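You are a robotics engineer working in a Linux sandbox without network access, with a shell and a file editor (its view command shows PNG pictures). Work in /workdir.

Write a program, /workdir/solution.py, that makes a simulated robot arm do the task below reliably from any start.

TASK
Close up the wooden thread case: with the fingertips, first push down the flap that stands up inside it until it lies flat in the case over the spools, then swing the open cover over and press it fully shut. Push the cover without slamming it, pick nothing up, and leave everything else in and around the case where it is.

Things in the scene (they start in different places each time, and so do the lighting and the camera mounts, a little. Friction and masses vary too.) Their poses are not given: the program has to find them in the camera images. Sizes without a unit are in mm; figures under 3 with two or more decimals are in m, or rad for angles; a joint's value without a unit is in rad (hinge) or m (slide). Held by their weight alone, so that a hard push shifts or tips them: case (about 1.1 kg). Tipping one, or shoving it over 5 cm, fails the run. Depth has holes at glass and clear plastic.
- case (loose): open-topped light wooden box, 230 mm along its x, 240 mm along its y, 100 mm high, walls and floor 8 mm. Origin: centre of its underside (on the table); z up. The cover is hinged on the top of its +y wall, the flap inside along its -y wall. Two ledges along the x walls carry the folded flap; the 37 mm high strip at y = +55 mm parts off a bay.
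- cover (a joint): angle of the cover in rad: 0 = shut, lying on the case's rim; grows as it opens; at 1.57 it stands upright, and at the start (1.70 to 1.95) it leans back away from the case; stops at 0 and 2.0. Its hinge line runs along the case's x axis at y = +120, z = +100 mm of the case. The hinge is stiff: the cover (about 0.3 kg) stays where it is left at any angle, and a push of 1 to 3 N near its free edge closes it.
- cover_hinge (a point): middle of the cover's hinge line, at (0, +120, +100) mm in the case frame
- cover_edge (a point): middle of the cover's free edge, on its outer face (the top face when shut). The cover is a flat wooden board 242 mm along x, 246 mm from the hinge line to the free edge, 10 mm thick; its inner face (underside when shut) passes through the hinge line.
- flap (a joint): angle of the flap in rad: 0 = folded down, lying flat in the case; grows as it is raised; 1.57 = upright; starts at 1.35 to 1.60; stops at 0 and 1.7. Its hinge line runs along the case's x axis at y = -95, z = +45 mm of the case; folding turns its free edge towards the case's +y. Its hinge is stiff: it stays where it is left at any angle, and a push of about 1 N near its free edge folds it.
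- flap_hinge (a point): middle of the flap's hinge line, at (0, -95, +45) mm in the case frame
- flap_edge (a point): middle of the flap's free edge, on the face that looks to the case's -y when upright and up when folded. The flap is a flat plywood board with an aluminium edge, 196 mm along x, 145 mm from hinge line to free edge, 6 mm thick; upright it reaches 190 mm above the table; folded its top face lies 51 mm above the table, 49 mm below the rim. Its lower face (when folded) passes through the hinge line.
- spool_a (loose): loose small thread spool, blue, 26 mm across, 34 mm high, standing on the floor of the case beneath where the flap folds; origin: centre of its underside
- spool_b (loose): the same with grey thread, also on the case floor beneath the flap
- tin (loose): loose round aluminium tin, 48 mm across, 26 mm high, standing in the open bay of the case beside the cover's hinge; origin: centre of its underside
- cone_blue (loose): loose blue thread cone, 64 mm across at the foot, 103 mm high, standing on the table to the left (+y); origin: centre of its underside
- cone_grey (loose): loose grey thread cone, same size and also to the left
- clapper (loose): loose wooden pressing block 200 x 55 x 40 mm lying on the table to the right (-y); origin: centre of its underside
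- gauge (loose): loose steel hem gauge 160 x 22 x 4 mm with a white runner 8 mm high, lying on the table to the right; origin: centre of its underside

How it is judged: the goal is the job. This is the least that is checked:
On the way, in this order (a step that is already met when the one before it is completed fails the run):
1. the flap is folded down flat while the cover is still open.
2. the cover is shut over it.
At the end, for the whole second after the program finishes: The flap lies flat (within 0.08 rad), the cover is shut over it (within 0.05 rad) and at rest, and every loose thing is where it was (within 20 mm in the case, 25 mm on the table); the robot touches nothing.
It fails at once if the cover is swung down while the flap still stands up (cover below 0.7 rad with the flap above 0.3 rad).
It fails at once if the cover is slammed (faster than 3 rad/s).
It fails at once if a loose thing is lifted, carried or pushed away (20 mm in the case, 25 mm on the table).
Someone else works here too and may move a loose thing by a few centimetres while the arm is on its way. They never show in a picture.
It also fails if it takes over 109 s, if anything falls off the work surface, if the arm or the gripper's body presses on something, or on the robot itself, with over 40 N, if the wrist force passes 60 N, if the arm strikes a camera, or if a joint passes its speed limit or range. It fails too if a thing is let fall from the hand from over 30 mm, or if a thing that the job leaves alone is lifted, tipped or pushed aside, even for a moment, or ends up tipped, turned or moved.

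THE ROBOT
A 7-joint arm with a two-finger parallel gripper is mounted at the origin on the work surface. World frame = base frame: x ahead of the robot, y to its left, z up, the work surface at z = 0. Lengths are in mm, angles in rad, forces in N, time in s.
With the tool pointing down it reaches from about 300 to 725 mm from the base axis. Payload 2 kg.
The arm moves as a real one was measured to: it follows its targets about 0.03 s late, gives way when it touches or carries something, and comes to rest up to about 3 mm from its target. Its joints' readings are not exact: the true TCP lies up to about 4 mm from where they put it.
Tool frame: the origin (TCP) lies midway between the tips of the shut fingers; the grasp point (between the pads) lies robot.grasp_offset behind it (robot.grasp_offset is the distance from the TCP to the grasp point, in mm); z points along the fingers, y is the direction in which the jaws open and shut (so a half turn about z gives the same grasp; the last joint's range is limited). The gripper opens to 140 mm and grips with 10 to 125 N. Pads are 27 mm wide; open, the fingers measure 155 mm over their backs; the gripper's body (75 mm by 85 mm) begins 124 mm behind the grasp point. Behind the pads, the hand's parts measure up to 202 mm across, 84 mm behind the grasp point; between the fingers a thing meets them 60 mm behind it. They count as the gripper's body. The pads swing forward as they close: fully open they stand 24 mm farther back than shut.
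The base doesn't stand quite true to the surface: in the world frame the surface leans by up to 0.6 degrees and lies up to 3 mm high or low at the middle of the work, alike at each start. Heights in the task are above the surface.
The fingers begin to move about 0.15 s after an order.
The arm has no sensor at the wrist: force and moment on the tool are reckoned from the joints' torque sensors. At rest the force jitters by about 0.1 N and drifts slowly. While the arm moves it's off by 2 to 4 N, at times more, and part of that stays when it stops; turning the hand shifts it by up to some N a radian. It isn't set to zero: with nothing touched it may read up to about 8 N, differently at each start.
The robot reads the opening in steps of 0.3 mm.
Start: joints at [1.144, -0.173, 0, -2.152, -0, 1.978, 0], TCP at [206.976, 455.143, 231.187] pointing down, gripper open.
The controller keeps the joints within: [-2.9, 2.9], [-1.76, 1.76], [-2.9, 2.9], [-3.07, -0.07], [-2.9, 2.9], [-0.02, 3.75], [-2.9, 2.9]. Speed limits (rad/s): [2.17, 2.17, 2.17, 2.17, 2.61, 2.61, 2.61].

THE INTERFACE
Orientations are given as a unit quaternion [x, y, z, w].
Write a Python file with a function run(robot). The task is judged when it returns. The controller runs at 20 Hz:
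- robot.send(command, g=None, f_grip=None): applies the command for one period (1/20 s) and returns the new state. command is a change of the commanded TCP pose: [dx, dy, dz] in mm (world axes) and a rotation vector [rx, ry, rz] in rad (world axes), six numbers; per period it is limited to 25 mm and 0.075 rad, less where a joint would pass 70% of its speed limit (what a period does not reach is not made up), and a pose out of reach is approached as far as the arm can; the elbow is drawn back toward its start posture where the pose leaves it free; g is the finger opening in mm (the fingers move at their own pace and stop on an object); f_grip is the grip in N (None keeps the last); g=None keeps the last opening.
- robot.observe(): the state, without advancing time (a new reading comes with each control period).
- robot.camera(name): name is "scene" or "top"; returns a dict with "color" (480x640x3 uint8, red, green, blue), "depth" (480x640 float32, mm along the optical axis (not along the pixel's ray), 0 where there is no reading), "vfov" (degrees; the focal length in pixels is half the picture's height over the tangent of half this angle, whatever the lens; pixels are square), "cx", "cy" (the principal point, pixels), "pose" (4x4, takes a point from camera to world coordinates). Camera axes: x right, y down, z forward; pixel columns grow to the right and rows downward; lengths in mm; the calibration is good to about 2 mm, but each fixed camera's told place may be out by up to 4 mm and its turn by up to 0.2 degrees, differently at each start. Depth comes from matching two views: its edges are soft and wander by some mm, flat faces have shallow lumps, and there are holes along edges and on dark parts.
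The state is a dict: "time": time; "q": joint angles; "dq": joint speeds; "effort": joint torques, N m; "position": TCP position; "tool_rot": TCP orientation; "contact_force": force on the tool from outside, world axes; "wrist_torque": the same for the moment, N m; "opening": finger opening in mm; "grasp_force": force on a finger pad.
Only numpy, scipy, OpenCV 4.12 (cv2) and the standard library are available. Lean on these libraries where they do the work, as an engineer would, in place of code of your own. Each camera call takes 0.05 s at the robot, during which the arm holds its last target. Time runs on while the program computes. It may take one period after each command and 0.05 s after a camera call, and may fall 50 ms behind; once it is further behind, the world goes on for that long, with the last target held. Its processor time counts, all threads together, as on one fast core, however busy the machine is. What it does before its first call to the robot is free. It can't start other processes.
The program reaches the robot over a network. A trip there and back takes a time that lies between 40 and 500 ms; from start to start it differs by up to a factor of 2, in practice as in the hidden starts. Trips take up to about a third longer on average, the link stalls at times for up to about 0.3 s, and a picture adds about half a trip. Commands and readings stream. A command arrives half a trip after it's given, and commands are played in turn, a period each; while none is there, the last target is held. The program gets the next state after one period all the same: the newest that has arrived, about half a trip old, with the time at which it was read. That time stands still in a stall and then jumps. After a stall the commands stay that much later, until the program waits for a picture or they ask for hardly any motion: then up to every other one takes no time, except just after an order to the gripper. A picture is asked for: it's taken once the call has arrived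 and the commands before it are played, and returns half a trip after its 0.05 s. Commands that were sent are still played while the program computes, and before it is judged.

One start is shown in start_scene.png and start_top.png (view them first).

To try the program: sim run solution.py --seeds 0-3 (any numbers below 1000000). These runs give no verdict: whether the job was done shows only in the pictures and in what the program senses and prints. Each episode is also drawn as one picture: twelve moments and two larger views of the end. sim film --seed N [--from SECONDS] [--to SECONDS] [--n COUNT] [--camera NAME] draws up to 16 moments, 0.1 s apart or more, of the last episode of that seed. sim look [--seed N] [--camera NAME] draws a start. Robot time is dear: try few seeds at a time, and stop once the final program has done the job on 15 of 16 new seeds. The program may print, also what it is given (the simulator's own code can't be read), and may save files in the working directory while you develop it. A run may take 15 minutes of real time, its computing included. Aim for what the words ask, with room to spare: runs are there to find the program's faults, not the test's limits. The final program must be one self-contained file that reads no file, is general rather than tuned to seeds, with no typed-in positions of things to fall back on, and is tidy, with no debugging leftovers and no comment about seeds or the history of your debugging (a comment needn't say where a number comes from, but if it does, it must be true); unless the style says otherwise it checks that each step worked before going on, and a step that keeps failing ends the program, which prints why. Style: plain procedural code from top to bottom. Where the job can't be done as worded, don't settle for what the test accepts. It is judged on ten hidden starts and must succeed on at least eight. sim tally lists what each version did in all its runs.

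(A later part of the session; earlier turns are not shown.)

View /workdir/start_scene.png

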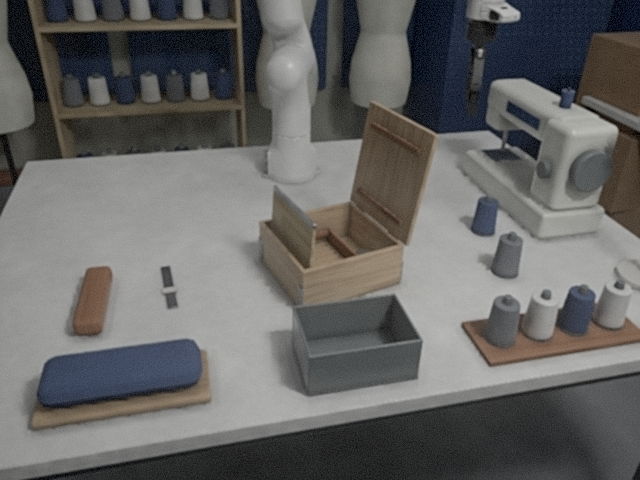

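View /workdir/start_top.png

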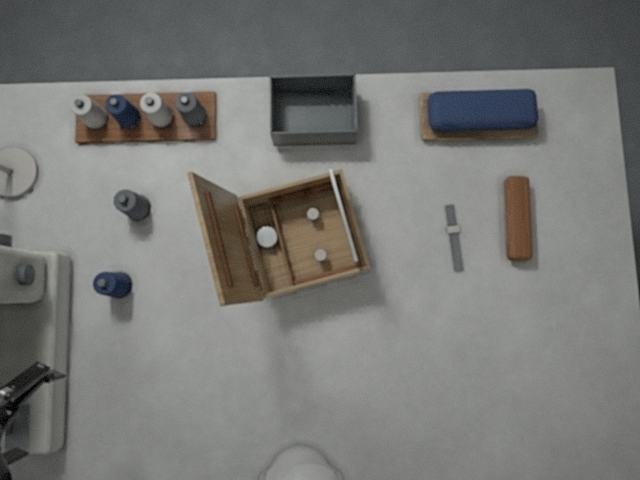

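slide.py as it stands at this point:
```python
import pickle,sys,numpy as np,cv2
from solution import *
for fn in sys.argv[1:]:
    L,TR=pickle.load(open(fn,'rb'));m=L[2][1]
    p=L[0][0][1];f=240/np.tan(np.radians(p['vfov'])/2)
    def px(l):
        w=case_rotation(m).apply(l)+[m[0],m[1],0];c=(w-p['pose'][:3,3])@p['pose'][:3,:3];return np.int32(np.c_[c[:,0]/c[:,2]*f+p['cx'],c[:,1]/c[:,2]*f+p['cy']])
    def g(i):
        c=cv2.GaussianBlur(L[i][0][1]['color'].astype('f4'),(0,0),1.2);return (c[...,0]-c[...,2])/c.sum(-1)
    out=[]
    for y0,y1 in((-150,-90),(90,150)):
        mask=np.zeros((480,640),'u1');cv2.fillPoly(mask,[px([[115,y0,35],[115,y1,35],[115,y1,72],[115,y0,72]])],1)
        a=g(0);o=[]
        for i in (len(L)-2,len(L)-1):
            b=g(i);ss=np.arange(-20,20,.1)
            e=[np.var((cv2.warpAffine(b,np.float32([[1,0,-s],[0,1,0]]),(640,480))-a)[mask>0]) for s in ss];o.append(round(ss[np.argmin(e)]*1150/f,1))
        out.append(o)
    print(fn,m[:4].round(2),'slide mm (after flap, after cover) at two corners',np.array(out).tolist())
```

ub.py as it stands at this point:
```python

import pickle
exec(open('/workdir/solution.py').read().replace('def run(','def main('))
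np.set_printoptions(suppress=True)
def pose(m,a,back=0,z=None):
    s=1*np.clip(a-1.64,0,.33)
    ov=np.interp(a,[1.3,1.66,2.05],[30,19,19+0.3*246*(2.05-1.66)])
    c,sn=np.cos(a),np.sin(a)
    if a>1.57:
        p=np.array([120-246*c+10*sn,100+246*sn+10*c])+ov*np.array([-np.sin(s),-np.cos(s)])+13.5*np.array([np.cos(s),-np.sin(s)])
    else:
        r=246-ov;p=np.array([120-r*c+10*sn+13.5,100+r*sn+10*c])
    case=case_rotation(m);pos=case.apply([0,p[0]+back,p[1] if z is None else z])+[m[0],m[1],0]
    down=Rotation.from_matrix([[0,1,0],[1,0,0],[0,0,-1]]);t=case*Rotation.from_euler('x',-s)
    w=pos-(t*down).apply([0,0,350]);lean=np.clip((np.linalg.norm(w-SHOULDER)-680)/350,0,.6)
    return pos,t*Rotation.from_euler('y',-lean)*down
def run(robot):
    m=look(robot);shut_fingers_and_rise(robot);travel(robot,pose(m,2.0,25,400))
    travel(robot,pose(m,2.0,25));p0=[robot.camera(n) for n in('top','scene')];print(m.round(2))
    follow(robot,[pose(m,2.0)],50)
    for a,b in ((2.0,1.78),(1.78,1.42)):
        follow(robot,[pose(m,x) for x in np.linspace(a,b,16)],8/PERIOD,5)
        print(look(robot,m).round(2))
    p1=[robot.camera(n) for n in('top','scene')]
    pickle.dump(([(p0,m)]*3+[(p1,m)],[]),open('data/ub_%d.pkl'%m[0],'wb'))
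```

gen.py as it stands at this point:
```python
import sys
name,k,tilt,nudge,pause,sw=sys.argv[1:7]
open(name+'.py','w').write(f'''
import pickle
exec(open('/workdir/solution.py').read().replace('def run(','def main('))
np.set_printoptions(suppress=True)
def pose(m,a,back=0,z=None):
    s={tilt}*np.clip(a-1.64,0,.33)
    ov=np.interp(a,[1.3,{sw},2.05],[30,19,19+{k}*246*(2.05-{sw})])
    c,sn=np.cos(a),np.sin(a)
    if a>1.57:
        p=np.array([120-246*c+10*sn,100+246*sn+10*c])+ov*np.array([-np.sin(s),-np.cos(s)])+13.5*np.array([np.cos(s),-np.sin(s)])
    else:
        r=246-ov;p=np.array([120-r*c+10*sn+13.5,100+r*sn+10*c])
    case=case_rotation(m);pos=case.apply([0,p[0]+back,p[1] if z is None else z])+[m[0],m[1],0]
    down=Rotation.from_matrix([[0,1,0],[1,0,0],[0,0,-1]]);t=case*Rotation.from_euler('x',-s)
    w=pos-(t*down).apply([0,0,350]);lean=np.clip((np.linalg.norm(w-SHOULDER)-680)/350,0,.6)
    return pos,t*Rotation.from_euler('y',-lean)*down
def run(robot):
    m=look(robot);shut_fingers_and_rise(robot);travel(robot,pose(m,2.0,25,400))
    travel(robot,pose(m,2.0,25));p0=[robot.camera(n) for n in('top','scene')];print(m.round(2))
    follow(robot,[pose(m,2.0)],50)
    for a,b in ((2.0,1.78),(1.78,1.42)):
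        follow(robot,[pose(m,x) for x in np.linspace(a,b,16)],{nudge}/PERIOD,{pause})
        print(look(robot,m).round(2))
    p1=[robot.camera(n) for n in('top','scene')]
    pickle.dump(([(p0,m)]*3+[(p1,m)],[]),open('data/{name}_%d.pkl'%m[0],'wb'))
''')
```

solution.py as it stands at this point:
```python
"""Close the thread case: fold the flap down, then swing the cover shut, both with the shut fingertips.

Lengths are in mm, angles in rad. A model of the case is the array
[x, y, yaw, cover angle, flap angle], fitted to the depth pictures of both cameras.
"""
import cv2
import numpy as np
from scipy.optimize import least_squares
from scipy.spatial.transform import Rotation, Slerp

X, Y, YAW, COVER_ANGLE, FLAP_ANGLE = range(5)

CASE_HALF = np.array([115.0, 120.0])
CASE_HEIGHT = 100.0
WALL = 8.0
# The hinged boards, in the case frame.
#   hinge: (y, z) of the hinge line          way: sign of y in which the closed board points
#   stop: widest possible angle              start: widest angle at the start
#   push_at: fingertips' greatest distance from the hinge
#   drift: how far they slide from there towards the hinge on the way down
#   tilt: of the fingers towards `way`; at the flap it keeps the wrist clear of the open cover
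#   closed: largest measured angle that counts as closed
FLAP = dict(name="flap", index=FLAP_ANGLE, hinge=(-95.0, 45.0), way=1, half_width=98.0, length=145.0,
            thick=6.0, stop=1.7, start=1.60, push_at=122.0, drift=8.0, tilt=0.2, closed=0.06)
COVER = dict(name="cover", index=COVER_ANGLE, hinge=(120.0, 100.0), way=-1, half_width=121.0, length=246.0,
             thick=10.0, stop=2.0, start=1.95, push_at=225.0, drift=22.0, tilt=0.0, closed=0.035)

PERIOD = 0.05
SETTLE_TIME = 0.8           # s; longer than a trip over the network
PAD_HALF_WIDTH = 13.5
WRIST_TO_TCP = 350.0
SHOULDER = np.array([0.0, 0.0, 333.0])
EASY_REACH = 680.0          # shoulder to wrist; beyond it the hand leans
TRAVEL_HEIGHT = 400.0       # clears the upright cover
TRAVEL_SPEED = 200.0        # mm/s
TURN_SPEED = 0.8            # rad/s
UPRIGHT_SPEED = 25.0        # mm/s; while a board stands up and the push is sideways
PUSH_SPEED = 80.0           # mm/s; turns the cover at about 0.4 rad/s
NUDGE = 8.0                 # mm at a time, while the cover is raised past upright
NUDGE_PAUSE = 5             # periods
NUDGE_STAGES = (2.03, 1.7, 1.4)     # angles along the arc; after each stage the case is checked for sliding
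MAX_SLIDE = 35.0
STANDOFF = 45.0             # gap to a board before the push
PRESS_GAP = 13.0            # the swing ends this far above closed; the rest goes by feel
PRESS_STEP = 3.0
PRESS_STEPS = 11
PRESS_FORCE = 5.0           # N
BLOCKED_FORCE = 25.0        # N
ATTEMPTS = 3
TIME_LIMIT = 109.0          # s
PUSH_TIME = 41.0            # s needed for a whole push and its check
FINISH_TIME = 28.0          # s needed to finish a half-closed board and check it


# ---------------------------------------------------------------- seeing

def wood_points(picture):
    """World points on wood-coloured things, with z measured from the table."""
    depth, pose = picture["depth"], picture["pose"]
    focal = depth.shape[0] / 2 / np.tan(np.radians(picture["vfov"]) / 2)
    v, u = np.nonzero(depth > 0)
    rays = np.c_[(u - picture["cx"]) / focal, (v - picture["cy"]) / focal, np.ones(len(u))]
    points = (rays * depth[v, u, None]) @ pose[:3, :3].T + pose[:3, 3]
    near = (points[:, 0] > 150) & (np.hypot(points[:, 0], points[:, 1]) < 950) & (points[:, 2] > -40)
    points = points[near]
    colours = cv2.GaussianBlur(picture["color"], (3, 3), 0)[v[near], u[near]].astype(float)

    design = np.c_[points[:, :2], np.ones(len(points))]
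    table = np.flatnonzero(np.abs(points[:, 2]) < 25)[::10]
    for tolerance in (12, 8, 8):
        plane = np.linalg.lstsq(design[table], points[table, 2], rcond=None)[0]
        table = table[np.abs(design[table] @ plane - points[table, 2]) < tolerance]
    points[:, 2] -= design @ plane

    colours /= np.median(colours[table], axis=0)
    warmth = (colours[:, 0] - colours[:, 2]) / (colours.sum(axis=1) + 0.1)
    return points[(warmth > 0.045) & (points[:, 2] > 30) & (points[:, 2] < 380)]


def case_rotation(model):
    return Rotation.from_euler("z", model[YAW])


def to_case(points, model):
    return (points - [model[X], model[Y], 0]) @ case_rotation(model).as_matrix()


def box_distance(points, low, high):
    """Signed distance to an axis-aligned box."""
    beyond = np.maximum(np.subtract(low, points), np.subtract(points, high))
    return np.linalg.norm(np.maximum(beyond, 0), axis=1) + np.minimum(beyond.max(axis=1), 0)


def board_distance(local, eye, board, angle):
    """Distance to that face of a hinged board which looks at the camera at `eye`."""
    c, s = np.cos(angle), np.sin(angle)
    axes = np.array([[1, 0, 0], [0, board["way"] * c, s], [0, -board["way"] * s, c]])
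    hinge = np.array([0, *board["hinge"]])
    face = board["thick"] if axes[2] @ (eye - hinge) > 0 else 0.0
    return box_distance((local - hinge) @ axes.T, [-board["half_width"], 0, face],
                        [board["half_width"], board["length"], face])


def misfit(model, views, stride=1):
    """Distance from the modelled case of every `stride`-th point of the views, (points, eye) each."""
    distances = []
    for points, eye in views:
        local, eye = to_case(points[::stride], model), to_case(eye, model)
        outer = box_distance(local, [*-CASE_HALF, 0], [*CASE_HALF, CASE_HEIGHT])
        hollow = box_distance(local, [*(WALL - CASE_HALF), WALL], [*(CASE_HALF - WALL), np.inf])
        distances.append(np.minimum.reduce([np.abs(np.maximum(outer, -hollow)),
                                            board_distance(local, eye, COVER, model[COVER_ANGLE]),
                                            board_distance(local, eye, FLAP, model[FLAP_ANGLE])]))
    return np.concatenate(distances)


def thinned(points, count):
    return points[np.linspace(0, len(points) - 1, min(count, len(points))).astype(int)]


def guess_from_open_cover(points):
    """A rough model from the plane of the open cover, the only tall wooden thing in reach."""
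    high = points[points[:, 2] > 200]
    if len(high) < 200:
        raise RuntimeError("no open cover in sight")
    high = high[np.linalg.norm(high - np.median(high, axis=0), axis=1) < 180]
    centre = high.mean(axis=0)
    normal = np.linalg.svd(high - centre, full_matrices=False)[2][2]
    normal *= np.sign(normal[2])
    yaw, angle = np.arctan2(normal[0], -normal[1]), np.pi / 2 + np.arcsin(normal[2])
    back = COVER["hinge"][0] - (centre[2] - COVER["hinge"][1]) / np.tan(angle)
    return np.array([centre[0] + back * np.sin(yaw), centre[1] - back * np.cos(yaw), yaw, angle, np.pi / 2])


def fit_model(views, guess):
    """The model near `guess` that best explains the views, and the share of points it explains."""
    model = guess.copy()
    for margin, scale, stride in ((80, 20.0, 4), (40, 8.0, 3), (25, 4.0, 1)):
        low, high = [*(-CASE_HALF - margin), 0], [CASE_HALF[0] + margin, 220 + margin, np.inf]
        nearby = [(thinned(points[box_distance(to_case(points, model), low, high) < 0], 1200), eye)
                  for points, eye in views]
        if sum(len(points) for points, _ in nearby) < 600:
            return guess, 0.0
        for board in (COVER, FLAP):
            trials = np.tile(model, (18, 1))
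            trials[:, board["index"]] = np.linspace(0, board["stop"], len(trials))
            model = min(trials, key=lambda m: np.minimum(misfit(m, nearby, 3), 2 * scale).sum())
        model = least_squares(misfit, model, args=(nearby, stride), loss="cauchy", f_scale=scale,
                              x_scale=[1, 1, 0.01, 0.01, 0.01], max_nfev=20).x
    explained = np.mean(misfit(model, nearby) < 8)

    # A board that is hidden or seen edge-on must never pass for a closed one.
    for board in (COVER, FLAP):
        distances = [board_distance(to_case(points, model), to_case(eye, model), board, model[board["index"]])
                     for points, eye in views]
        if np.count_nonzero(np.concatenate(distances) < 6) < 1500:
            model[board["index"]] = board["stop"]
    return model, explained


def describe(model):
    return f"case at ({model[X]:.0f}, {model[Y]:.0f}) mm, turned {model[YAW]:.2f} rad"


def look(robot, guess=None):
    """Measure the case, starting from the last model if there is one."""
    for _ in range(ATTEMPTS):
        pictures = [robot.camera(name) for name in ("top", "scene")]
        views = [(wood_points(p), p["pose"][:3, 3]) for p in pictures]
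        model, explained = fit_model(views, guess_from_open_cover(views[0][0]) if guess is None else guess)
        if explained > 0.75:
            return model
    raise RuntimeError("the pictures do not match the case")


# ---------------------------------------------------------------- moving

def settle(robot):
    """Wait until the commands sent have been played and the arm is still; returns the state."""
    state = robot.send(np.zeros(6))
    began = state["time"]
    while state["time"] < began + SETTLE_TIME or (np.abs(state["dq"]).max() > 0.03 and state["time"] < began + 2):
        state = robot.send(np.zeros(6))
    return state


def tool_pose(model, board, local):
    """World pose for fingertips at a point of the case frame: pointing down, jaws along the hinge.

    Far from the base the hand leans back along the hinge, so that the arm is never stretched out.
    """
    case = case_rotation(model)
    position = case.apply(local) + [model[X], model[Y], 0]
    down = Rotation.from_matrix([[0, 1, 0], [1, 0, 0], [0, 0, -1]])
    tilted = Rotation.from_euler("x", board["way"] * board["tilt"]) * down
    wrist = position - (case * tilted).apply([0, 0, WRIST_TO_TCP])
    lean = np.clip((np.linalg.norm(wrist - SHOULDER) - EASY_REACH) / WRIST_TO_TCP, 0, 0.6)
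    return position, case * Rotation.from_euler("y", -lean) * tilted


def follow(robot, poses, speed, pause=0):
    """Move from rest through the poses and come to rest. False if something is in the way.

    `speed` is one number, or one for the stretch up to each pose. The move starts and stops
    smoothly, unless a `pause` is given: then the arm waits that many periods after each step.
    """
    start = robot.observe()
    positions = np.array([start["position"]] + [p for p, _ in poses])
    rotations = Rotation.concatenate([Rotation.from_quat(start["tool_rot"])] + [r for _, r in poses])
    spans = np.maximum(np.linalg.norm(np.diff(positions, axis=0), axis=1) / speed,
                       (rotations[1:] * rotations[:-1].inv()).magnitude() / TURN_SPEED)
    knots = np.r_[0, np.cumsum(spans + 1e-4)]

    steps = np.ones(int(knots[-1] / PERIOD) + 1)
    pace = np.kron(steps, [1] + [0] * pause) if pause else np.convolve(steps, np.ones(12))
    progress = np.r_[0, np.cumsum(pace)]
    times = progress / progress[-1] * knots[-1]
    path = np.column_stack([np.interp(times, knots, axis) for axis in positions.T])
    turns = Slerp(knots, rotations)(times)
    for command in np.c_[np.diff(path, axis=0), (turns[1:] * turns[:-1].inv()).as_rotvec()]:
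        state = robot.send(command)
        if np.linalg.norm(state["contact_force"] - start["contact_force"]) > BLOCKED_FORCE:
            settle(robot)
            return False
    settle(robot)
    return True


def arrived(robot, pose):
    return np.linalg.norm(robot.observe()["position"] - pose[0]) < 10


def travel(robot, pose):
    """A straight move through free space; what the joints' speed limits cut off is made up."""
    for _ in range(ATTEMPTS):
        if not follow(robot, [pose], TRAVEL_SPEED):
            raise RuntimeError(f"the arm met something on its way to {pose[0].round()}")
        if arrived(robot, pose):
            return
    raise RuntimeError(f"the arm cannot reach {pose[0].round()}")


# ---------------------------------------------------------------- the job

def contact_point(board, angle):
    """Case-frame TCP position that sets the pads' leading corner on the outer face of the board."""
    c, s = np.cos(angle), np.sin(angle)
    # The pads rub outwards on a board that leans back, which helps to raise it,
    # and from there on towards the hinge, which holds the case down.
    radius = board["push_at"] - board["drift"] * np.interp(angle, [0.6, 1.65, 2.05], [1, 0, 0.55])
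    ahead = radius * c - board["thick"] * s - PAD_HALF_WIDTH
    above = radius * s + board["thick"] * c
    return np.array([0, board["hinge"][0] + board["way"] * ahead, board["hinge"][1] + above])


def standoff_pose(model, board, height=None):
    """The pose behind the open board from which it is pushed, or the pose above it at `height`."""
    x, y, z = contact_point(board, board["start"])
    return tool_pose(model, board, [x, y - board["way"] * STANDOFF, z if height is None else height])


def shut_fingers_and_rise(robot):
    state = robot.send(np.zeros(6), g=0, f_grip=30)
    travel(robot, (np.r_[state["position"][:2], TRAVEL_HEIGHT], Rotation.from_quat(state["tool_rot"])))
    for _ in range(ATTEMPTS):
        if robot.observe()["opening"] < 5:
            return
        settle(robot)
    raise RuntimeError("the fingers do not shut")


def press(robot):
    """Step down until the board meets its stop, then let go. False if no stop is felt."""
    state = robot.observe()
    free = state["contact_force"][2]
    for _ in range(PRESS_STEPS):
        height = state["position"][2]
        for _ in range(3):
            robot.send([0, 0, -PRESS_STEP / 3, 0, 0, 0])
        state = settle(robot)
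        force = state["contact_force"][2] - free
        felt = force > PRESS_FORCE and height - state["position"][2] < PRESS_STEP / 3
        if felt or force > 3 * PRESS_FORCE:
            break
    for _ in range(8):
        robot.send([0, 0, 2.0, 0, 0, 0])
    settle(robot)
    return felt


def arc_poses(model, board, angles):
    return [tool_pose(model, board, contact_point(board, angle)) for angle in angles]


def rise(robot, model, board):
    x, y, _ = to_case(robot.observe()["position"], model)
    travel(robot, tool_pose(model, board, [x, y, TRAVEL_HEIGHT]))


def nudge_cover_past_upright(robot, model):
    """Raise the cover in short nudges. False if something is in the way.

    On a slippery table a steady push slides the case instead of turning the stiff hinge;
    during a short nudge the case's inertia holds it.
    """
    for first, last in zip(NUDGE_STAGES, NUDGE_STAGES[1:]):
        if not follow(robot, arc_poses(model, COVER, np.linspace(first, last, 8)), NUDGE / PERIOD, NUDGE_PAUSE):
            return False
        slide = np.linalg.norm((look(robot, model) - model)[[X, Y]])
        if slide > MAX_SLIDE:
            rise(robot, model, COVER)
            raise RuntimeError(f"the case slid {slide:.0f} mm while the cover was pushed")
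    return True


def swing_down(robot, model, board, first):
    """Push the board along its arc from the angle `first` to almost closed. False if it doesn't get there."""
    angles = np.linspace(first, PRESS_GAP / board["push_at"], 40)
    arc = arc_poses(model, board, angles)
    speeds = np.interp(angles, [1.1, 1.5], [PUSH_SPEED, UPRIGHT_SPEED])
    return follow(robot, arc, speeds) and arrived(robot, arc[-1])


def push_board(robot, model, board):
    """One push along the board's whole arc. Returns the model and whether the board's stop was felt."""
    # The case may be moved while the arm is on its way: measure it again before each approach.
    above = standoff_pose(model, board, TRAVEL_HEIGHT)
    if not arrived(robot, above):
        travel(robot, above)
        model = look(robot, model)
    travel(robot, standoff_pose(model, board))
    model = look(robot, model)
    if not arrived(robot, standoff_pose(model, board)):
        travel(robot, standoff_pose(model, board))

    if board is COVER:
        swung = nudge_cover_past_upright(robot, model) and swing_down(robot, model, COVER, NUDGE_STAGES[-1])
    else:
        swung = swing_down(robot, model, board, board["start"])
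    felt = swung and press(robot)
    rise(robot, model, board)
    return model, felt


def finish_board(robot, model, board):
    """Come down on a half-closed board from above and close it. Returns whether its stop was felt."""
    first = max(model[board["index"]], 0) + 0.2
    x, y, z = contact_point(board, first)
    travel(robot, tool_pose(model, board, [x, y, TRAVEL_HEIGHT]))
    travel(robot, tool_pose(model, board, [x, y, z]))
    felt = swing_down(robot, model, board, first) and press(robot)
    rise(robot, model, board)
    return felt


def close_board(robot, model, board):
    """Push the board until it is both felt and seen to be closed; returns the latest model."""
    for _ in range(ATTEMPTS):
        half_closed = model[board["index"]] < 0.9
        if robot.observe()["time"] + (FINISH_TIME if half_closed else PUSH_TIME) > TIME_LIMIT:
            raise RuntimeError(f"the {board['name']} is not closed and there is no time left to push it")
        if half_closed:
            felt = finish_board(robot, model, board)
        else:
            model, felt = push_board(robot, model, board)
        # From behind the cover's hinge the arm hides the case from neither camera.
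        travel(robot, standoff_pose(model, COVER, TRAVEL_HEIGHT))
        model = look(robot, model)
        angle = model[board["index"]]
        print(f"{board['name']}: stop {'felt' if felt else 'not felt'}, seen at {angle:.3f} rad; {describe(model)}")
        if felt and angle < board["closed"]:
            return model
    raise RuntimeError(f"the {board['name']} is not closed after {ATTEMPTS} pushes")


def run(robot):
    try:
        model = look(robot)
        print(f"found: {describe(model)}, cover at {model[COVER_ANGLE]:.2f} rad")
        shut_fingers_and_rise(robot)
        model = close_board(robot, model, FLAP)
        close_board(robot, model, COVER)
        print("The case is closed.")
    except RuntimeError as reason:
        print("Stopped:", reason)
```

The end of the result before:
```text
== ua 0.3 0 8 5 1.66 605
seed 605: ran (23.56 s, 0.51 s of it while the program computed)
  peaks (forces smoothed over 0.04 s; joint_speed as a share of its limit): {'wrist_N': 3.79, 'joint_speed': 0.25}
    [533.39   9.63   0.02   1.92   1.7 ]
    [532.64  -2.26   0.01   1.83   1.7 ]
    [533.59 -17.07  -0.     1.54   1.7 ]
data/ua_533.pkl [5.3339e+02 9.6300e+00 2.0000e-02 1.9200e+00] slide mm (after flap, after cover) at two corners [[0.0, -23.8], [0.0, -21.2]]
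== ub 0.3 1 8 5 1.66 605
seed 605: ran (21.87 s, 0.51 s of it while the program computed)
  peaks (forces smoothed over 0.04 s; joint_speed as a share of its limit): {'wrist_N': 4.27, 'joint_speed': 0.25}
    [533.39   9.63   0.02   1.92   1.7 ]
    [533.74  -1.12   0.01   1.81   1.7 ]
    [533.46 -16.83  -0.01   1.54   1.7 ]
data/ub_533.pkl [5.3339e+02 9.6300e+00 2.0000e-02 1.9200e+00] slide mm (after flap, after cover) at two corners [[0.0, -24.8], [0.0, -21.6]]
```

```bash
cd /workdir; cat > gen2.py <<'E'
import sys
name,A,O,tilt,step=sys.argv[1:6]
s=open('ub.py').read()
a=s.index('    ov=np.interp');b=s.index('\n',a)
s=s[:a]+f'    ov=np.interp(a,{A},{O})'+s[b:]
s=s.replace('s=1*np.clip',f's={tilt}*np.clip')
s=s[:s.index('    for a,b in ((2.0')]+f'''    A=np.arange(2.0,1.38,-{step}/246);P=[pose(m,a) for a in A];out=[]
    for a,(p,r),(q,t) in zip(A[1:],P,P[1:]):
        robot.send(np.r_[q-p,(t*r.inv()).as_rotvec()])
        for _ in range(4): robot.send(np.zeros(6))
        c=robot.camera('scene');out.append((a,c['color'],robot.observe()))
    pickle.dump((p0,m,out),open('data/{name}.pkl','wb'))
'''
open(name+'.py','w').write(s)
E
cat > sl2.py <<'E'
import pickle,sys,numpy as np,cv2
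from solution import *
p0,m,out=pickle.load(open(sys.argv[1],'rb'));p=p0[1];f=240/np.tan(np.radians(p['vfov'])/2)
def px(l):
    w=case_rotation(m).apply(l)+[m[0],m[1],0];c=(w-p['pose'][:3,3])@p['pose'][:3,:3];return np.int32(np.c_[c[:,0]/c[:,2]*f+p['cx'],c[:,1]/c[:,2]*f+p['cy']]),c[0,2]
def g(c):
    c=cv2.GaussianBlur(c.astype('f4'),(0,0),1.2);return (c[...,0]-c[...,2])/c.sum(-1)
poly,d=px([[115,90,35],[115,150,35],[115,150,72],[115,90,72]]);mask=np.zeros((480,640),'u1');cv2.fillPoly(mask,[poly],1)
a0=g(p['color']);last=0
for a,c,st in out:
    b=g(c);ss=np.arange(last-5,last+2,.05)
    last=ss[np.argmin([np.var((cv2.warpAffine(b,np.float32([[1,0,-s],[0,1,0]]),(640,480))-a0)[mask>0]) for s in ss])]
    sl=-last*d/f;print('%.2f cover~%.2f slide %.1f'%(a,a+sl/246,sl),to_case(st['position'],m).round(1),((st['contact_force']-out[0][2]['contact_force'])@case_rotation(m).as_matrix()).round(1))
E
t(){ python3 gen2.py "$1" "$2" "$3" $4 $5; echo "== $*"; sim run $1.py --seeds $6 | grep -v -e drawn -e printed -e " run$"; python3 sl2.py data/$1.pkl; }
t va "[1.4,2.0]" "[14,50]" 0 8 605 > ua.log & t vb "[1.4,2.0]" "[42,14]" 0 8 605 > ub.log; wait; cat ua.log ub.log
```

```text
== va [1.4,2.0] [14,50] 0 8 605
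seed 605: ran (24.66 s, 0.17 s of it while the program computed)
  peaks (forces smoothed over 0.04 s; joint_speed as a share of its limit): {'wrist_N': 3.29, 'joint_speed': 0.25}
    [533.39   9.63   0.02   1.92   1.7 ]
1.97 cover~1.97 slide 0.1 [ -0.9 238.1 275.3] [0. 0. 0.]
1.93 cover~1.93 slide 0.0 [ -0.4 230.9 280.7] [ 0.5 -1.7  1.5]
1.90 cover~1.90 slide 0.3 [2.000e-01 2.236e+02 2.859e+02] [-1.  -1.   1.2]
1.87 cover~1.88 slide 2.2 [  0.4 216.  290.4] [-1.5  0.5 -0.6]
1.84 cover~1.86 slide 4.9 [  0.4 208.4 294.8] [-3.2 -0.5 -1.4]
1.80 cover~1.84 slide 7.7 [  0.5 200.7 299. ] [-1.6 -0.6  0.8]
1.77 cover~1.81 slide 9.7 [  0.5 193.  303. ] [-1.  -1.3  0.4]
1.74 cover~1.79 slide 11.7 [  0.6 185.3 306.7] [-0.1 -1.1 -0.6]
1.71 cover~1.76 slide 13.7 [  0.7 177.5 310.3] [-1.2 -0.1 -0.4]
1.67 cover~1.74 slide 15.6 [  0.8 169.6 313.5] [-2.  -0.9  0.5]
1.64 cover~1.71 slide 17.1 [  0.9 161.7 316.6] [-1.3 -0.  -0.2]
1.61 cover~1.69 slide 18.9 [  1.  153.8 319.3] [ 0.3 -0.5  0.4]
1.58 cover~1.66 slide 20.7 [  1.  145.8 321.7] [ 0.5 -2.3  2.1]
1.54 cover~1.64 slide 22.3 [  1.1 138.4 323.8] [-1.2  0.5 -0.7]
1.51 cover~1.61 slide 24.2 [  1.  131.  325.7] [-0.2  2.  -0.5]
1.48 cover~1.58 slide 25.7 [  1.  123.5 327.3] [-1.3  2.3 -0.4]
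1.45 cover~1.56 slide 27.5 [  1.  115.9 328.8] [-0.6  0.6 -2. ]
1.41 cover~1.54 slide 29.8 [  1.  108.2 330. ] [-0.9 -1.   1.5]
1.38 cover~1.51 slide 30.5 [  0.7 100.5 330.1] [-1.3  0.9 -0. ]
== vb [1.4,2.0] [42,14] 0 8 605
seed 605: ran (24.37 s, 0.17 s of it while the program computed)
  peaks (forces smoothed over 0.04 s; joint_speed as a share of its limit): {'wrist_N': 4.55, 'joint_speed': 0.25}
    [533.39   9.63   0.02   1.92   1.7 ]
1.97 cover~1.97 slide 0.1 [-3.000e-01  2.383e+02  3.081e+02] [0. 0. 0.]
1.93 cover~1.93 slide 0.0 [2.000e-01 2.311e+02 3.097e+02] [ 1.8 -0.1  0. ]
1.90 cover~1.91 slide 1.0 [  0.6 223.9 311.3] [-1.6 -0.3  0.8]
1.87 cover~1.89 slide 5.6 [  0.9 216.3 312.4] [-0.4  0.4 -0. ]
1.84 cover~1.88 slide 10.5 [  0.9 208.7 313.4] [-0.5  0.3 -0.3]
1.80 cover~1.87 slide 15.2 [  0.8 201.  314.3] [-0.3 -0.1  1.6]
1.77 cover~1.85 slide 19.1 [  0.7 193.2 314.9] [-0.4 -0.8  1.2]
1.74 cover~1.85 slide 26.0 [  0.4 185.4 315.2] [ 0.6  0.3 -1.1]
1.71 cover~1.83 slide 31.3 [1.000e-01 1.774e+02 3.153e+02] [-0.2  1.9 -0.7]
1.67 cover~1.82 slide 36.1 [ -0.  169.5 315.1] [-1.6  1.6 -0.2]
1.64 cover~1.82 slide 42.7 [-1.000e-01  1.616e+02  3.145e+02] [ 2.3  1.  -1.5]
1.61 cover~1.81 slide 48.8 [-2.000e-01  1.536e+02  3.137e+02] [-0.8  1.1  1.2]
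1.58 cover~1.80 slide 54.7 [-2.000e-01  1.456e+02  3.128e+02] [ 0.6 -0.8 -0.8]
1.54 cover~1.79 slide 60.4 [ -0.  138.8 311.6] [-1.   0.7  0.1]
1.51 cover~1.78 slide 65.7 [  0.  132.1 310.2] [ 0.2 -0.4  0.8]
1.48 cover~1.76 slide 70.2 [  0.  125.6 308.5] [-0.4 -1.2 -0.3]
1.45 cover~1.76 slide 76.4 [  0.  119.1 306.7] [0.  2.6 1.4]
1.41 cover~1.75 slide 81.4 [1.000e-01 1.127e+02 3.046e+02] [0.7 1.1 1.8]
1.38 cover~1.73 slide 86.4 [1.000e-01 1.062e+02 3.031e+02] [-0.3  2.  -0.3]
```

```bash
cd /workdir; t(){ python3 gen2.py "$1" "$2" "$3" $4 $5; echo "== $*"; sim run $1.py --seeds $6 | grep -v -e drawn -e printed -e " run$"; python3 sl2.py data/$1.pkl; }
t va "[1.3,1.64,2.05]" "[36,19,46]" 0 20 605 > ua.log & t vb "[1.3,1.64,2.05]" "[36,19,46]" 1 20 605 > ub.log; wait; cat ua.log ub.log
```

```text
== va [1.3,1.64,2.05] [36,19,46] 0 20 605
seed 605: ran (17.58 s, 0.17 s of it while the program computed)
  peaks (forces smoothed over 0.04 s; joint_speed as a share of its limit): {'wrist_N': 5.74, 'joint_speed': 0.25}
    [533.39   9.63   0.02   1.92   1.7 ]
1.92 cover~1.92 slide 0.2 [ -1.8 229.2 289.6] [0. 0. 0.]
1.84 cover~1.85 slide 2.9 [ -1.6 210.  302.2] [-0.1 -0.4  0.7]
1.76 cover~1.79 slide 7.5 [ -1.5 190.8 313.3] [-0.9 -1.1  1.8]
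1.67 cover~1.72 slide 10.3 [ -1.4 171.5 322.2] [-1.2 -0.5  1.3]
1.59 cover~1.66 slide 15.2 [ -0.8 151.8 324.9] [-3.4 -0.1  1.6]
1.51 cover~1.57 slide 15.2 [ -1.  132.8 321.7] [-1.9 -0.6  2. ]
1.43 cover~1.49 slide 15.2 [ -0.6 115.4 316.4] [-0.2 -1.8  1.5]
== vb [1.3,1.64,2.05] [36,19,46] 1 20 605
seed 605: ran (16.42 s, 0.17 s of it while the program computed)
  peaks (forces smoothed over 0.04 s; joint_speed as a share of its limit): {'wrist_N': 7.4, 'joint_speed': 0.31}
    [533.39   9.63   0.02   1.92   1.7 ]
1.92 cover~1.92 slide 0.8 [ -2.9 220.1 285.8] [0. 0. 0.]
1.84 cover~1.85 slide 4.0 [ -2.7 206.4 297.4] [-1.   1.4  2.2]
1.76 cover~1.79 slide 7.2 [ -2.6 190.6 309.2] [0.1 2.  1.7]
1.67 cover~1.71 slide 9.9 [ -2.6 173.5 320.1] [-1.   2.8  1.6]
1.59 cover~1.64 slide 11.7 [ -2.  152.8 324.2] [-0.7  0.   3.8]
1.51 cover~1.56 slide 11.6 [ -1.1 132.6 321.7] [-0.3 -1.   3.2]
1.43 cover~1.48 slide 11.7 [ -0.9 115.4 316.5] [-2.9  0.1  3.5]
```

```bash
cd /workdir; python3 - <<'E'
s=open('solution.py').read()
a=s.index("#   push_at:");b=s.index("PERIOD = ")
s=s[:a]+'''#   tilt: of the fingers towards `way`; at the flap it keeps the wrist clear of the open cover
#   closed: largest measured angle that counts as closed
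#   overlap: (angles, how far the fingertips reach past the free edge at each). The pads rub upwards on
#       a board that leans back, which helps to raise it, and then towards the hinge, which holds the case down.
FLAP = dict(name="flap", index=FLAP_ANGLE, hinge=(-95.0, 45.0), way=1, half_width=98.0, length=145.0,
            thick=6.0, stop=1.7, start=1.60, tilt=0.2, closed=0.06,
            overlap=([0.6, 1.6], [31, 23]))
COVER = dict(name="cover", index=COVER_ANGLE, hinge=(120.0, 100.0), way=-1, half_width=121.0, length=246.0,
             thick=10.0, stop=2.0, start=1.95, tilt=0.0, closed=0.035,
             overlap=([0.6, 1.3, 1.6, 2.05], [43, 34, 19, 48]))

'''+s[b:]
a=s.index('def contact_point');b=s.index('def standoff_pose')
s=s[:a]+'''def contact_point(board, angle):
    """Case-frame TCP position that sets the side of the pads against the outer face of the board."""
    c, s = np.cos(angle), np.sin(angle)
    edge = board["length"] * np.array([c, s]) + board["thick"] * np.array([-s, c])
    outwards = np.array([c, s]) if angle < np.pi / 2 else np.array([0, 1])
    ahead, above = edge - np.interp(angle, *board["overlap"]) * outwards - [PAD_HALF_WIDTH, 0]
    return np.array([0, board["hinge"][0] + board["way"] * ahead, board["hinge"][1] + above])


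'''+s[b:]
s=s.replace('''    angles = np.linspace(first, PRESS_GAP / board["push_at"], 40)
''','''    radius = board["length"] - np.interp(0, *board["overlap"])
    angles = np.linspace(first, PRESS_GAP / radius, 40)
''')
s=s.replace("NUDGE = 8.0  ","NUDGE = 24.0 ").replace("NUDGE_PAUSE = 5","NUDGE_PAUSE = 8").replace("(2.03, 1.7, 1.4)    ","(2.0, 1.72, 1.35)   ")
open('solution.py','w').write(s)
E
cat > n.py <<'E'
import pickle
exec(open('/workdir/solution.py').read().replace('def run(','def main('))
def run(robot):
    m=look(robot);shut_fingers_and_rise(robot);travel(robot,standoff_pose(m,COVER,400))
    travel(robot,standoff_pose(m,COVER));p0=[robot.camera(n) for n in('top','scene')]
    print(nudge_cover_past_upright(robot,m),(robot.observe()['position']-arc_poses(m,COVER,[1.35])[0][0]).round(1))
    p1=[robot.camera(n) for n in('top','scene')]
    pickle.dump(([(p0,m)]*3+[(p1,m)],[]),open('data/N_%d_%d.pkl'%(m[0],m[1]),'wb'))
E
(sim run n.py --seeds 604-605 & sim run n.py --seeds 601 & sim run n.py --seeds 408; wait) | grep -v -e drawn -e printed -e " run$"; python3 slide.py data/N_*.pkl
```

```text
seed 601: ran (20.91 s, 0.47 s of it while the program computed)
  peaks (forces smoothed over 0.04 s; joint_speed as a share of its limit): {'wrist_N': 5.88, 'joint_speed': 0.27}
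    True [0.9 0.2 0.1]
seed 604: ran (21.54 s, 0.63 s of it while the program computed)
  peaks (forces smoothed over 0.04 s; joint_speed as a share of its limit): {'wrist_N': 5.89, 'joint_speed': 0.24}
    True [ 0.2 -0.2  0.1]
seed 605: ran (19.65 s, 0.48 s of it while the program computed)
  peaks (forces smoothed over 0.04 s; joint_speed as a share of its limit): {'wrist_N': 5.91, 'joint_speed': 0.25}
    True [ 0.  -0.3  0.1]
seed 408: ran (22.58 s, 0.61 s of it while the program computed)
  peaks (forces smoothed over 0.04 s; joint_speed as a share of its limit): {'wrist_N': 6.32, 'joint_speed': 0.24}
    True [ 0.2 -0.1  0.1]
data/N_533_9.pkl [5.3339e+02 9.6300e+00 2.0000e-02 1.9200e+00] slide mm (after flap, after cover) at two corners [[0.0, -20.0], [0.0, -17.6]]
data/N_539_-120.pkl [ 5.3928e+02 -1.2047e+02 -1.4000e-01  1.8700e+00] slide mm (after flap, after cover) at two corners [[0.0, -16.0], [0.0, -15.6]]
data/N_563_-88.pkl [ 5.6318e+02 -8.8090e+01 -2.7000e-01  1.9300e+00] slide mm (after flap, after cover) at two corners [[0.0, -5.4], [0.0, -6.2]]
data/N_576_-119.pkl [ 5.7634e+02 -1.1975e+02  1.8000e-01  1.8100e+00] slide mm (after flap, after cover) at two corners [[0.0, -11.0], [0.0, -9.8]]
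```

```bash
cd /workdir; sed -i 's/NUDGE = 24.0 /NUDGE = 20.0 /; s/\[0.6, 1.3, 1.6, 2.05\], \[43, 34, 19, 48\]/[0.6, 1.3, 1.63, 2.05], [43, 36, 19, 46]/' solution.py; sim run solution.py --seeds 700-715 | grep -v -e printed | tee final.log | grep -v drawn
```

```text
seed 700: ran (73.2 s, 1.34 s of it while the program computed)
  peaks (forces smoothed over 0.04 s; joint_speed as a share of its limit): {'wrist_N': 12.82, 'joint_speed': 0.34}
    found: case at (545, -84) mm, turned -0.02 rad, cover at 1.79 rad
    flap: stop felt, seen at -0.008 rad; case at (545, -85) mm, turned -0.02 rad
    cover: stop felt, seen at -0.009 rad; case at (547, -87) mm, turned -0.06 rad
    The case is closed.
seed 701: ran (69.85 s, 1.61 s of it while the program computed)
  peaks (forces smoothed over 0.04 s; joint_speed as a share of its limit): {'wrist_N': 7.77, 'joint_speed': 0.34}
    found: case at (585, 33) mm, turned 0.31 rad, cover at 1.73 rad
    flap: stop felt, seen at -0.006 rad; case at (583, 36) mm, turned 0.30 rad
    cover: stop felt, seen at -0.003 rad; case at (590, 25) mm, turned 0.32 rad
    The case is closed.
seed 702: ran (73.13 s, 1.57 s of it while the program computed)
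  peaks (forces smoothed over 0.04 s; joint_speed as a share of its limit): {'wrist_N': 6.88, 'joint_speed': 0.43}
    found: case at (528, -94) mm, turned 0.22 rad, cover at 1.72 rad
    flap: stop felt, seen at -0.010 rad; case at (526, -95) mm, turned 0.21 rad
    cover: stop felt, seen at -0.011 rad; case at (530, -96) mm, turned 0.22 rad
    The case is closed.
seed 703: ran (74.11 s, 1.75 s of it while the program computed)
  peaks (forces smoothed over 0.04 s; joint_speed as a share of its limit): {'wrist_N': 12.45, 'joint_speed': 0.34}
    found: case at (556, -0) mm, turned -0.05 rad, cover at 1.93 rad
    flap: stop felt, seen at -0.013 rad; case at (553, -1) mm, turned -0.04 rad
    cover: stop felt, seen at -0.003 rad; case at (558, -18) mm, turned -0.07 rad
    The case is closed.
seed 704: ran (72.78 s, 1.49 s of it while the program computed)
  peaks (forces smoothed over 0.04 s; joint_speed as a share of its limit): {'wrist_N': 8.23, 'joint_speed': 0.31}
    found: case at (549, 14) mm, turned 0.19 rad, cover at 1.92 rad
    flap: stop felt, seen at -0.007 rad; case at (545, 13) mm, turned 0.20 rad
    cover: stop felt, seen at -0.002 rad; case at (552, 11) mm, turned 0.20 rad
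    The case is closed.
seed 705: ran (73.13 s, 1.26 s of it while the program computed)
  peaks (forces smoothed over 0.04 s; joint_speed as a share of its limit): {'wrist_N': 12.65, 'joint_speed': 0.32}
    found: case at (558, -108) mm, turned -0.21 rad, cover at 1.92 rad
    flap: stop felt, seen at -0.010 rad; case at (557, -108) mm, turned -0.20 rad
    cover: stop felt, seen at -0.013 rad; case at (558, -114) mm, turned -0.22 rad
    The case is closed.
seed 706: ran (73.22 s, 1.55 s of it while the program computed)
  peaks (forces smoothed over 0.04 s; joint_speed as a share of its limit): {'wrist_N': 7.28, 'joint_speed': 0.31}
    found: case at (525, -55) mm, turned -0.07 rad, cover at 1.75 rad
    flap: stop felt, seen at -0.002 rad; case at (523, -55) mm, turned -0.08 rad
    cover: stop felt, seen at -0.003 rad; case at (526, -63) mm, turned -0.07 rad
    The case is closed.
seed 707: ran (70.92 s, 1.52 s of it while the program computed)
  peaks (forces smoothed over 0.04 s; joint_speed as a share of its limit): {'wrist_N': 7.95, 'joint_speed': 0.27}
    found: case at (569, -27) mm, turned -0.27 rad, cover at 1.72 rad
    flap: stop felt, seen at -0.019 rad; case at (565, -24) mm, turned -0.28 rad
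    cover: stop felt, seen at -0.005 rad; case at (569, -34) mm, turned -0.30 rad
    The case is closed.
seed 708: ran (70.73 s, 1.43 s of it while the program computed)
  peaks (forces smoothed over 0.04 s; joint_speed as a share of its limit): {'wrist_N': 8.47, 'joint_speed': 0.25}
    found: case at (557, 41) mm, turned -0.22 rad, cover at 1.81 rad
    flap: stop felt, seen at 0.006 rad; case at (558, 41) mm, turned -0.22 rad
    cover: stop felt, seen at 0.001 rad; case at (558, 36) mm, turned -0.27 rad
    The case is closed.
seed 709: ran (70.25 s, 1.38 s of it while the program computed)
  peaks (forces smoothed over 0.04 s; joint_speed as a share of its limit): {'wrist_N': 7.6, 'joint_speed': 0.27}
    found: case at (571, -26) mm, turned -0.23 rad, cover at 1.76 rad
    flap: stop felt, seen at -0.001 rad; case at (570, -26) mm, turned -0.22 rad
    cover: stop felt, seen at -0.006 rad; case at (570, -30) mm, turned -0.25 rad
    The case is closed.
seed 710: ran (74.68 s, 1.59 s of it while the program computed)
  peaks (forces smoothed over 0.04 s; joint_speed as a share of its limit): {'wrist_N': 6.59, 'joint_speed': 0.33}
    found: case at (539, -106) mm, turned -0.13 rad, cover at 1.77 rad
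    flap: stop felt, seen at -0.018 rad; case at (535, -107) mm, turned -0.13 rad
    cover: stop felt, seen at -0.007 rad; case at (536, -110) mm, turned -0.11 rad
    The case is closed.
seed 711: ran (74.13 s, 1.29 s of it while the program computed)
  peaks (forces smoothed over 0.04 s; joint_speed as a share of its limit): {'wrist_N': 12.73, 'joint_speed': 0.39}
    found: case at (555, -71) mm, turned 0.16 rad, cover at 1.77 rad
    flap: stop felt, seen at 0.002 rad; case at (556, -72) mm, turned 0.17 rad
    cover: stop felt, seen at -0.002 rad; case at (554, -72) mm, turned 0.16 rad
    The case is closed.
seed 712: ran (73.5 s, 1.51 s of it while the program computed)
  peaks (forces smoothed over 0.04 s; joint_speed as a share of its limit): {'wrist_N': 12.64, 'joint_speed': 0.4}
    found: case at (545, -102) mm, turned 0.11 rad, cover at 1.74 rad
    flap: stop felt, seen at -0.003 rad; case at (547, -100) mm, turned 0.11 rad
    cover: stop felt, seen at -0.000 rad; case at (544, -106) mm, turned 0.09 rad
    The case is closed.
seed 713: ran (75.11 s, 1.35 s of it while the program computed)
  peaks (forces smoothed over 0.04 s; joint_speed as a share of its limit): {'wrist_N': 12.79, 'joint_speed': 0.28}
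    found: case at (551, -48) mm, turned -0.27 rad, cover at 1.74 rad
    flap: stop felt, seen at -0.006 rad; case at (552, -46) mm, turned -0.27 rad
    cover: stop felt, seen at -0.000 rad; case at (550, -56) mm, turned -0.31 rad
    The case is closed.
seed 714: ran (73.43 s, 1.26 s of it while the program computed)
  peaks (forces smoothed over 0.04 s; joint_speed as a share of its limit): {'wrist_N': 6.2, 'joint_speed': 0.45}
    found: case at (564, -106) mm, turned 0.17 rad, cover at 1.85 rad
    flap: stop felt, seen at -0.008 rad; case at (565, -111) mm, turned 0.18 rad
    cover: stop felt, seen at -0.010 rad; case at (566, -110) mm, turned 0.19 rad
    The case is closed.
seed 715: ran (73.54 s, 1.39 s of it while the program computed)
  peaks (forces smoothed over 0.04 s; joint_speed as a share of its limit): {'wrist_N': 6.71, 'joint_speed': 0.32}
    found: case at (537, -102) mm, turned -0.17 rad, cover at 1.92 rad
    flap: stop felt, seen at -0.003 rad; case at (537, -102) mm, turned -0.17 rad
    cover: stop felt, seen at 0.000 rad; case at (542, -116) mm, turned -0.18 rad
    The case is closed.
16 run
```

```bash
cd /workdir; python3 - <<'E'
import cv2,numpy as np,re
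T=[]
for fn in re.findall(r'picture: (\S+)',open('final.log').read()):
    im=cv2.imread(fn);a=im[:225,:300];b=im[450:675,900:1200]
    g=lambda c:cv2.GaussianBlur((c[...,2].astype('f4')-c[...,0])/(c.sum(-1)+1).astype('f4'),(0,0),.8)
    A,B=g(a),g(b);w=(A>0.06).astype('u1');w[:95]=0;w[160:]=0;w[:,:100]=0;w[:,212:]=0
    n,l,st,_=cv2.connectedComponentsWithStats(w);k=1+st[1:,4].argmax();x,y,ww,h=st[k,:4]
    m=np.zeros_like(w,bool);ys=np.nonzero((l==k)[:,x+3])[0];m[ys.max()-7:ys.max()+1,x-7:x+9]=True
    ss=np.arange(-7,3,.05);s=ss[np.argmin([np.var((cv2.warpAffine(B,np.float32([[1,0,-s],[0,1,0]]),(300,225))-A)[m]) for s in ss])]
    print(fn[-7:-4],'slide ~%.0f mm'%(-s*4.5),end='; ')
    d=np.clip(128+2*(a.astype(int)-b),0,255).astype('u1')
    t=np.hstack([b[45:185,30:275],d[45:185,30:275]]).copy();cv2.putText(t,fn[-7:-4],(2,14),0,.5,(0,255,255));T.append(cv2.resize(t,None,fx=1.3,fy=1.3))
T+=[T[0]*0]*2
cv2.imwrite('a.png',np.vstack([np.hstack(T[i:i+3]) for i in range(0,18,3)]))
E
echo; sim tally | tail -8; grep -n "DBG\|seed" solution.py; sed -n 12,54p solution.py
```

View /workdir/a.png

```text
700 slide ~1 mm; 701 slide ~5 mm; 702 slide ~1 mm; 703 slide ~23 mm; 704 slide ~1 mm; 705 slide ~8 mm; 706 slide ~7 mm; 707 slide ~8 mm; 708 slide ~3 mm; 709 slide ~3 mm; 710 slide ~0 mm; 711 slide ~-0 mm; 712 slide ~3 mm; 713 slide ~11 mm; 714 slide ~2 mm; 715 slide ~13 mm; 
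version 29, ub.py: 1 runs, on seeds 605; peak wrist force 4 N, highest fall 0 mm, largest shift of a thing to be left alone 25 mm
version 30, ua.py: 1 runs, on seeds 605; peak wrist force 4 N, highest fall 0 mm, largest shift of a thing to be left alone 24 mm
version 31, va.py: 1 runs, on seeds 605; peak wrist force 3 N, highest fall 0 mm, largest shift of a thing to be left alone 33 mm
version 32, vb.py: 1 runs, on seeds 605; peak wrist force 4 N, highest fall 0 mm, largest shift of a thing to be left alone 92 mm
version 33, vb.py: 1 runs, on seeds 605; peak wrist force 7 N, highest fall 0 mm, largest shift of a thing to be left alone 13 mm
version 34, va.py: 1 runs, on seeds 605; peak wrist force 6 N, highest fall 0 mm, largest shift of a thing to be left alone 16 mm
version 35, n.py: 4 runs, on seeds 408,601,604-605; peak wrist force 6 N, highest fall 0 mm, largest shift of a thing to be left alone 20 mm
version 36, solution.py as it stands: 16 runs, on seeds 700-715; peak wrist force 13 N, highest fall 0 mm, largest shift of a thing to be left alone 17 mm

CASE_HALF = np.array([115.0, 120.0])
CASE_HEIGHT = 100.0
WALL = 8.0
# The hinged boards, in the case frame.
#   hinge: (y, z) of the hinge line          way: sign of y in which the closed board points
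#   stop: widest possible angle              start: widest angle at the start
#   tilt: of the fingers towards `way`; at the flap it keeps the wrist clear of the open cover
#   closed: largest measured angle that counts as closed
#   overlap: (angles, how far the fingertips reach past the free edge at each). The pads rub upwards on
#       a board that leans back, which helps to raise it, and then towards the hinge, which holds the case down.
FLAP = dict(name="flap", index=FLAP_ANGLE, hinge=(-95.0, 45.0), way=1, half_width=98.0, length=145.0,
            thick=6.0, stop=1.7, start=1.60, tilt=0.2, closed=0.06,
            overlap=([0.6, 1.6], [31, 23]))
COVER = dict(name="cover", index=COVER_ANGLE, hinge=(120.0, 100.0), way=-1, half_width=121.0, length=246.0,
             thick=10.0, stop=2.0, start=1.95, tilt=0.0, closed=0.035,
             overlap=([0.6, 1.3, 1.63, 2.05], [43, 36, 19, 46]))

PERIOD = 0.05
SETTLE_TIME = 0.8           # s; longer than a trip over the network
PAD_HALF_WIDTH = 13.5
WRIST_TO_TCP = 350.0
SHOULDER = np.array([0.0, 0.0, 333.0])
EASY_REACH = 680.0          # shoulder to wrist; beyond it the hand leans
TRAVEL_HEIGHT = 400.0       # clears the upright cover
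TRAVEL_SPEED = 200.0        # mm/s
TURN_SPEED = 0.8            # rad/s
UPRIGHT_SPEED = 25.0        # mm/s; while a board stands up and the push is sideways
PUSH_SPEED = 80.0           # mm/s; turns the cover at about 0.4 rad/s
NUDGE = 20.0                # mm at a time, while the cover is raised past upright
NUDGE_PAUSE = 8             # periods
NUDGE_STAGES = (2.0, 1.72, 1.35)    # angles along the arc; after each stage the case is checked for sliding
MAX_SLIDE = 35.0
STANDOFF = 45.0             # gap to a board before the push
PRESS_GAP = 13.0            # the swing ends this far above closed; the rest goes by feel
PRESS_STEP = 3.0
PRESS_STEPS = 11
PRESS_FORCE = 5.0           # N
BLOCKED_FORCE = 25.0        # N
ATTEMPTS = 3
TIME_LIMIT = 109.0          # s
PUSH_TIME = 41.0            # s needed for a whole push and its check
FINISH_TIME = 28.0          # s needed to finish a half-closed board and check it
```

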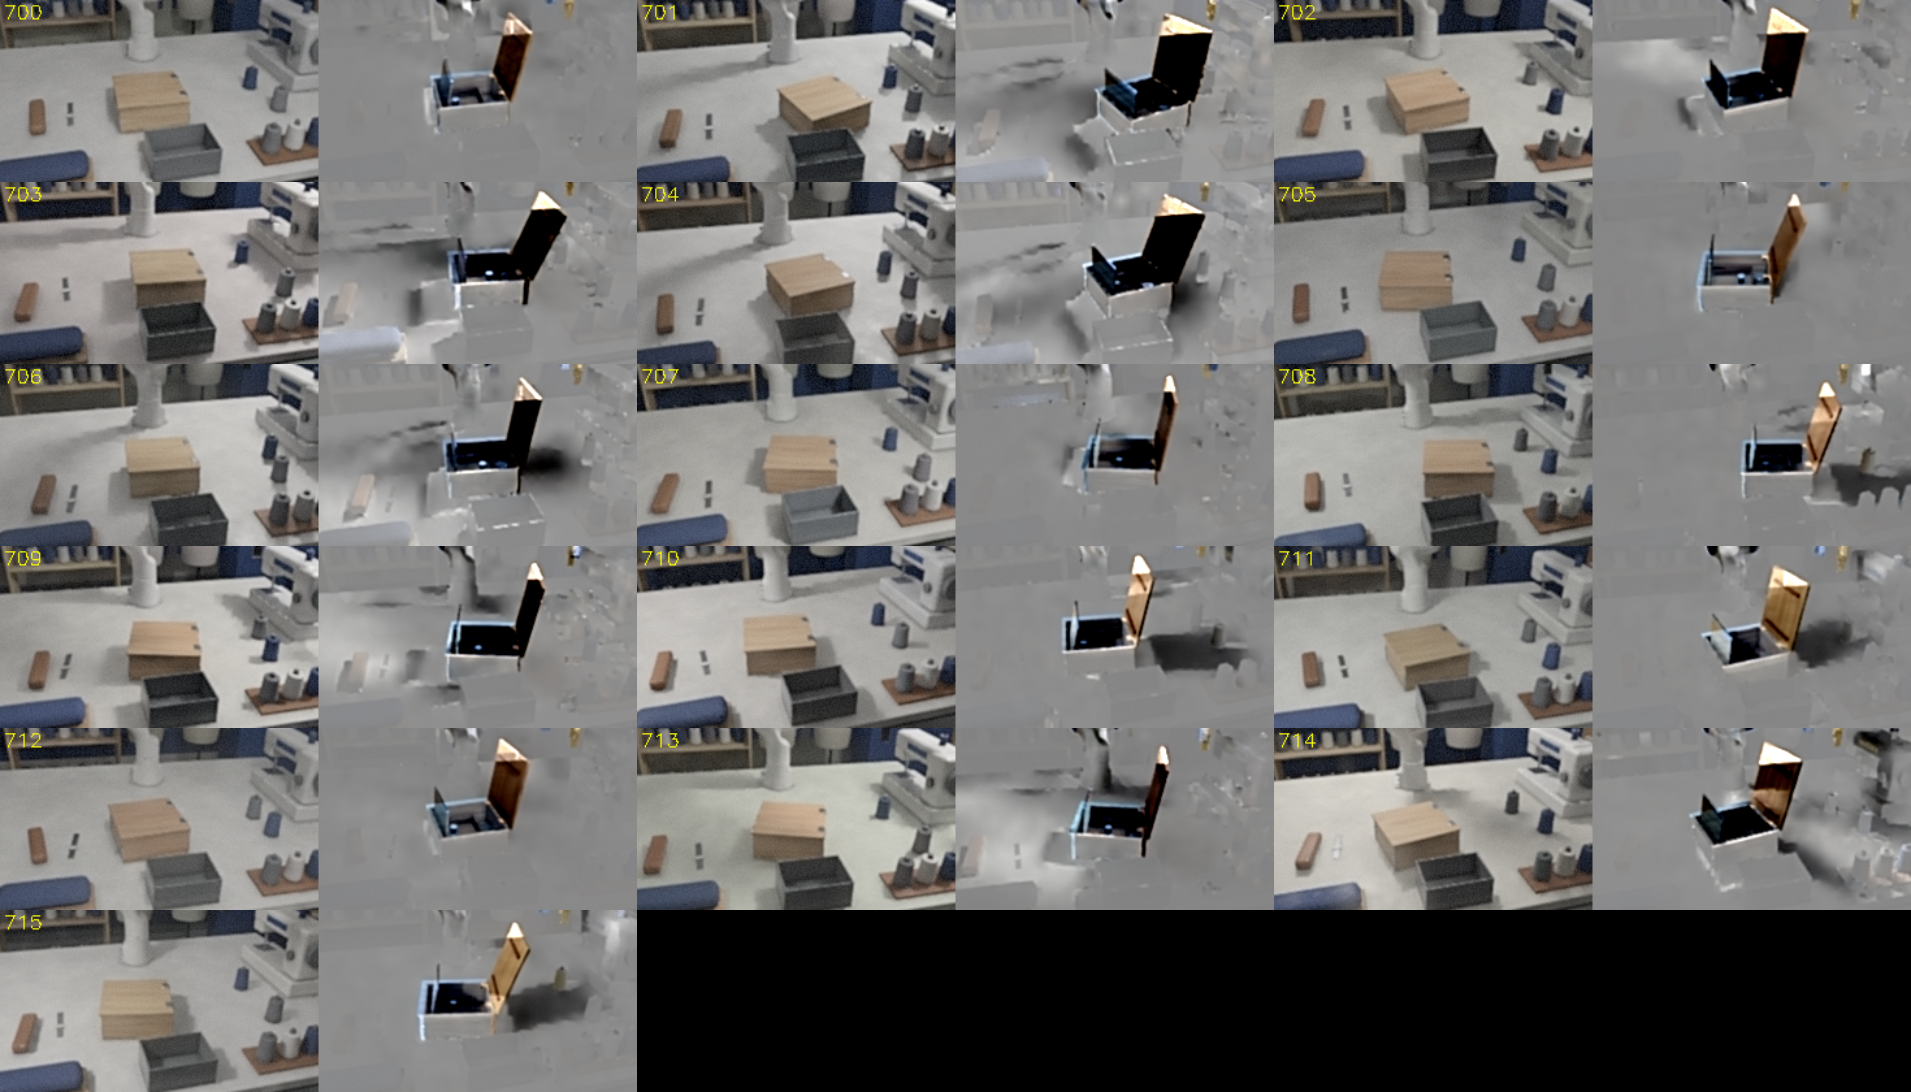

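```bash
cd /workdir; sim tally | grep -e solution.py -e retry -e probe; find . -maxdepth 1 -type f ! -name solution.py ! -name 'start_*.png' -delete; rm -rf data __pycache__; ls; sim tally | tail -1
```

```text
version 25, retry1.py: 1 runs, on seeds 501; peak wrist force 8 N, highest fall 0 mm, largest shift of a thing to be left alone 0 mm
version 26, solution.py: 16 runs, on seeds 600-615; peak wrist force 12 N, highest fall 0 mm, largest shift of a thing to be left alone 25 mm
version 36, solution.py as it stands: 16 runs, on seeds 700-715; peak wrist force 13 N, highest fall 0 mm, largest shift of a thing to be left alone 17 mm
pics
solution.py
start_scene.png
start_top.png
version 36, solution.py as it stands: 16 runs, on seeds 700-715; peak wrist force 13 N, highest fall 0 mm, largest shift of a thing to be left alone 17 mm
```

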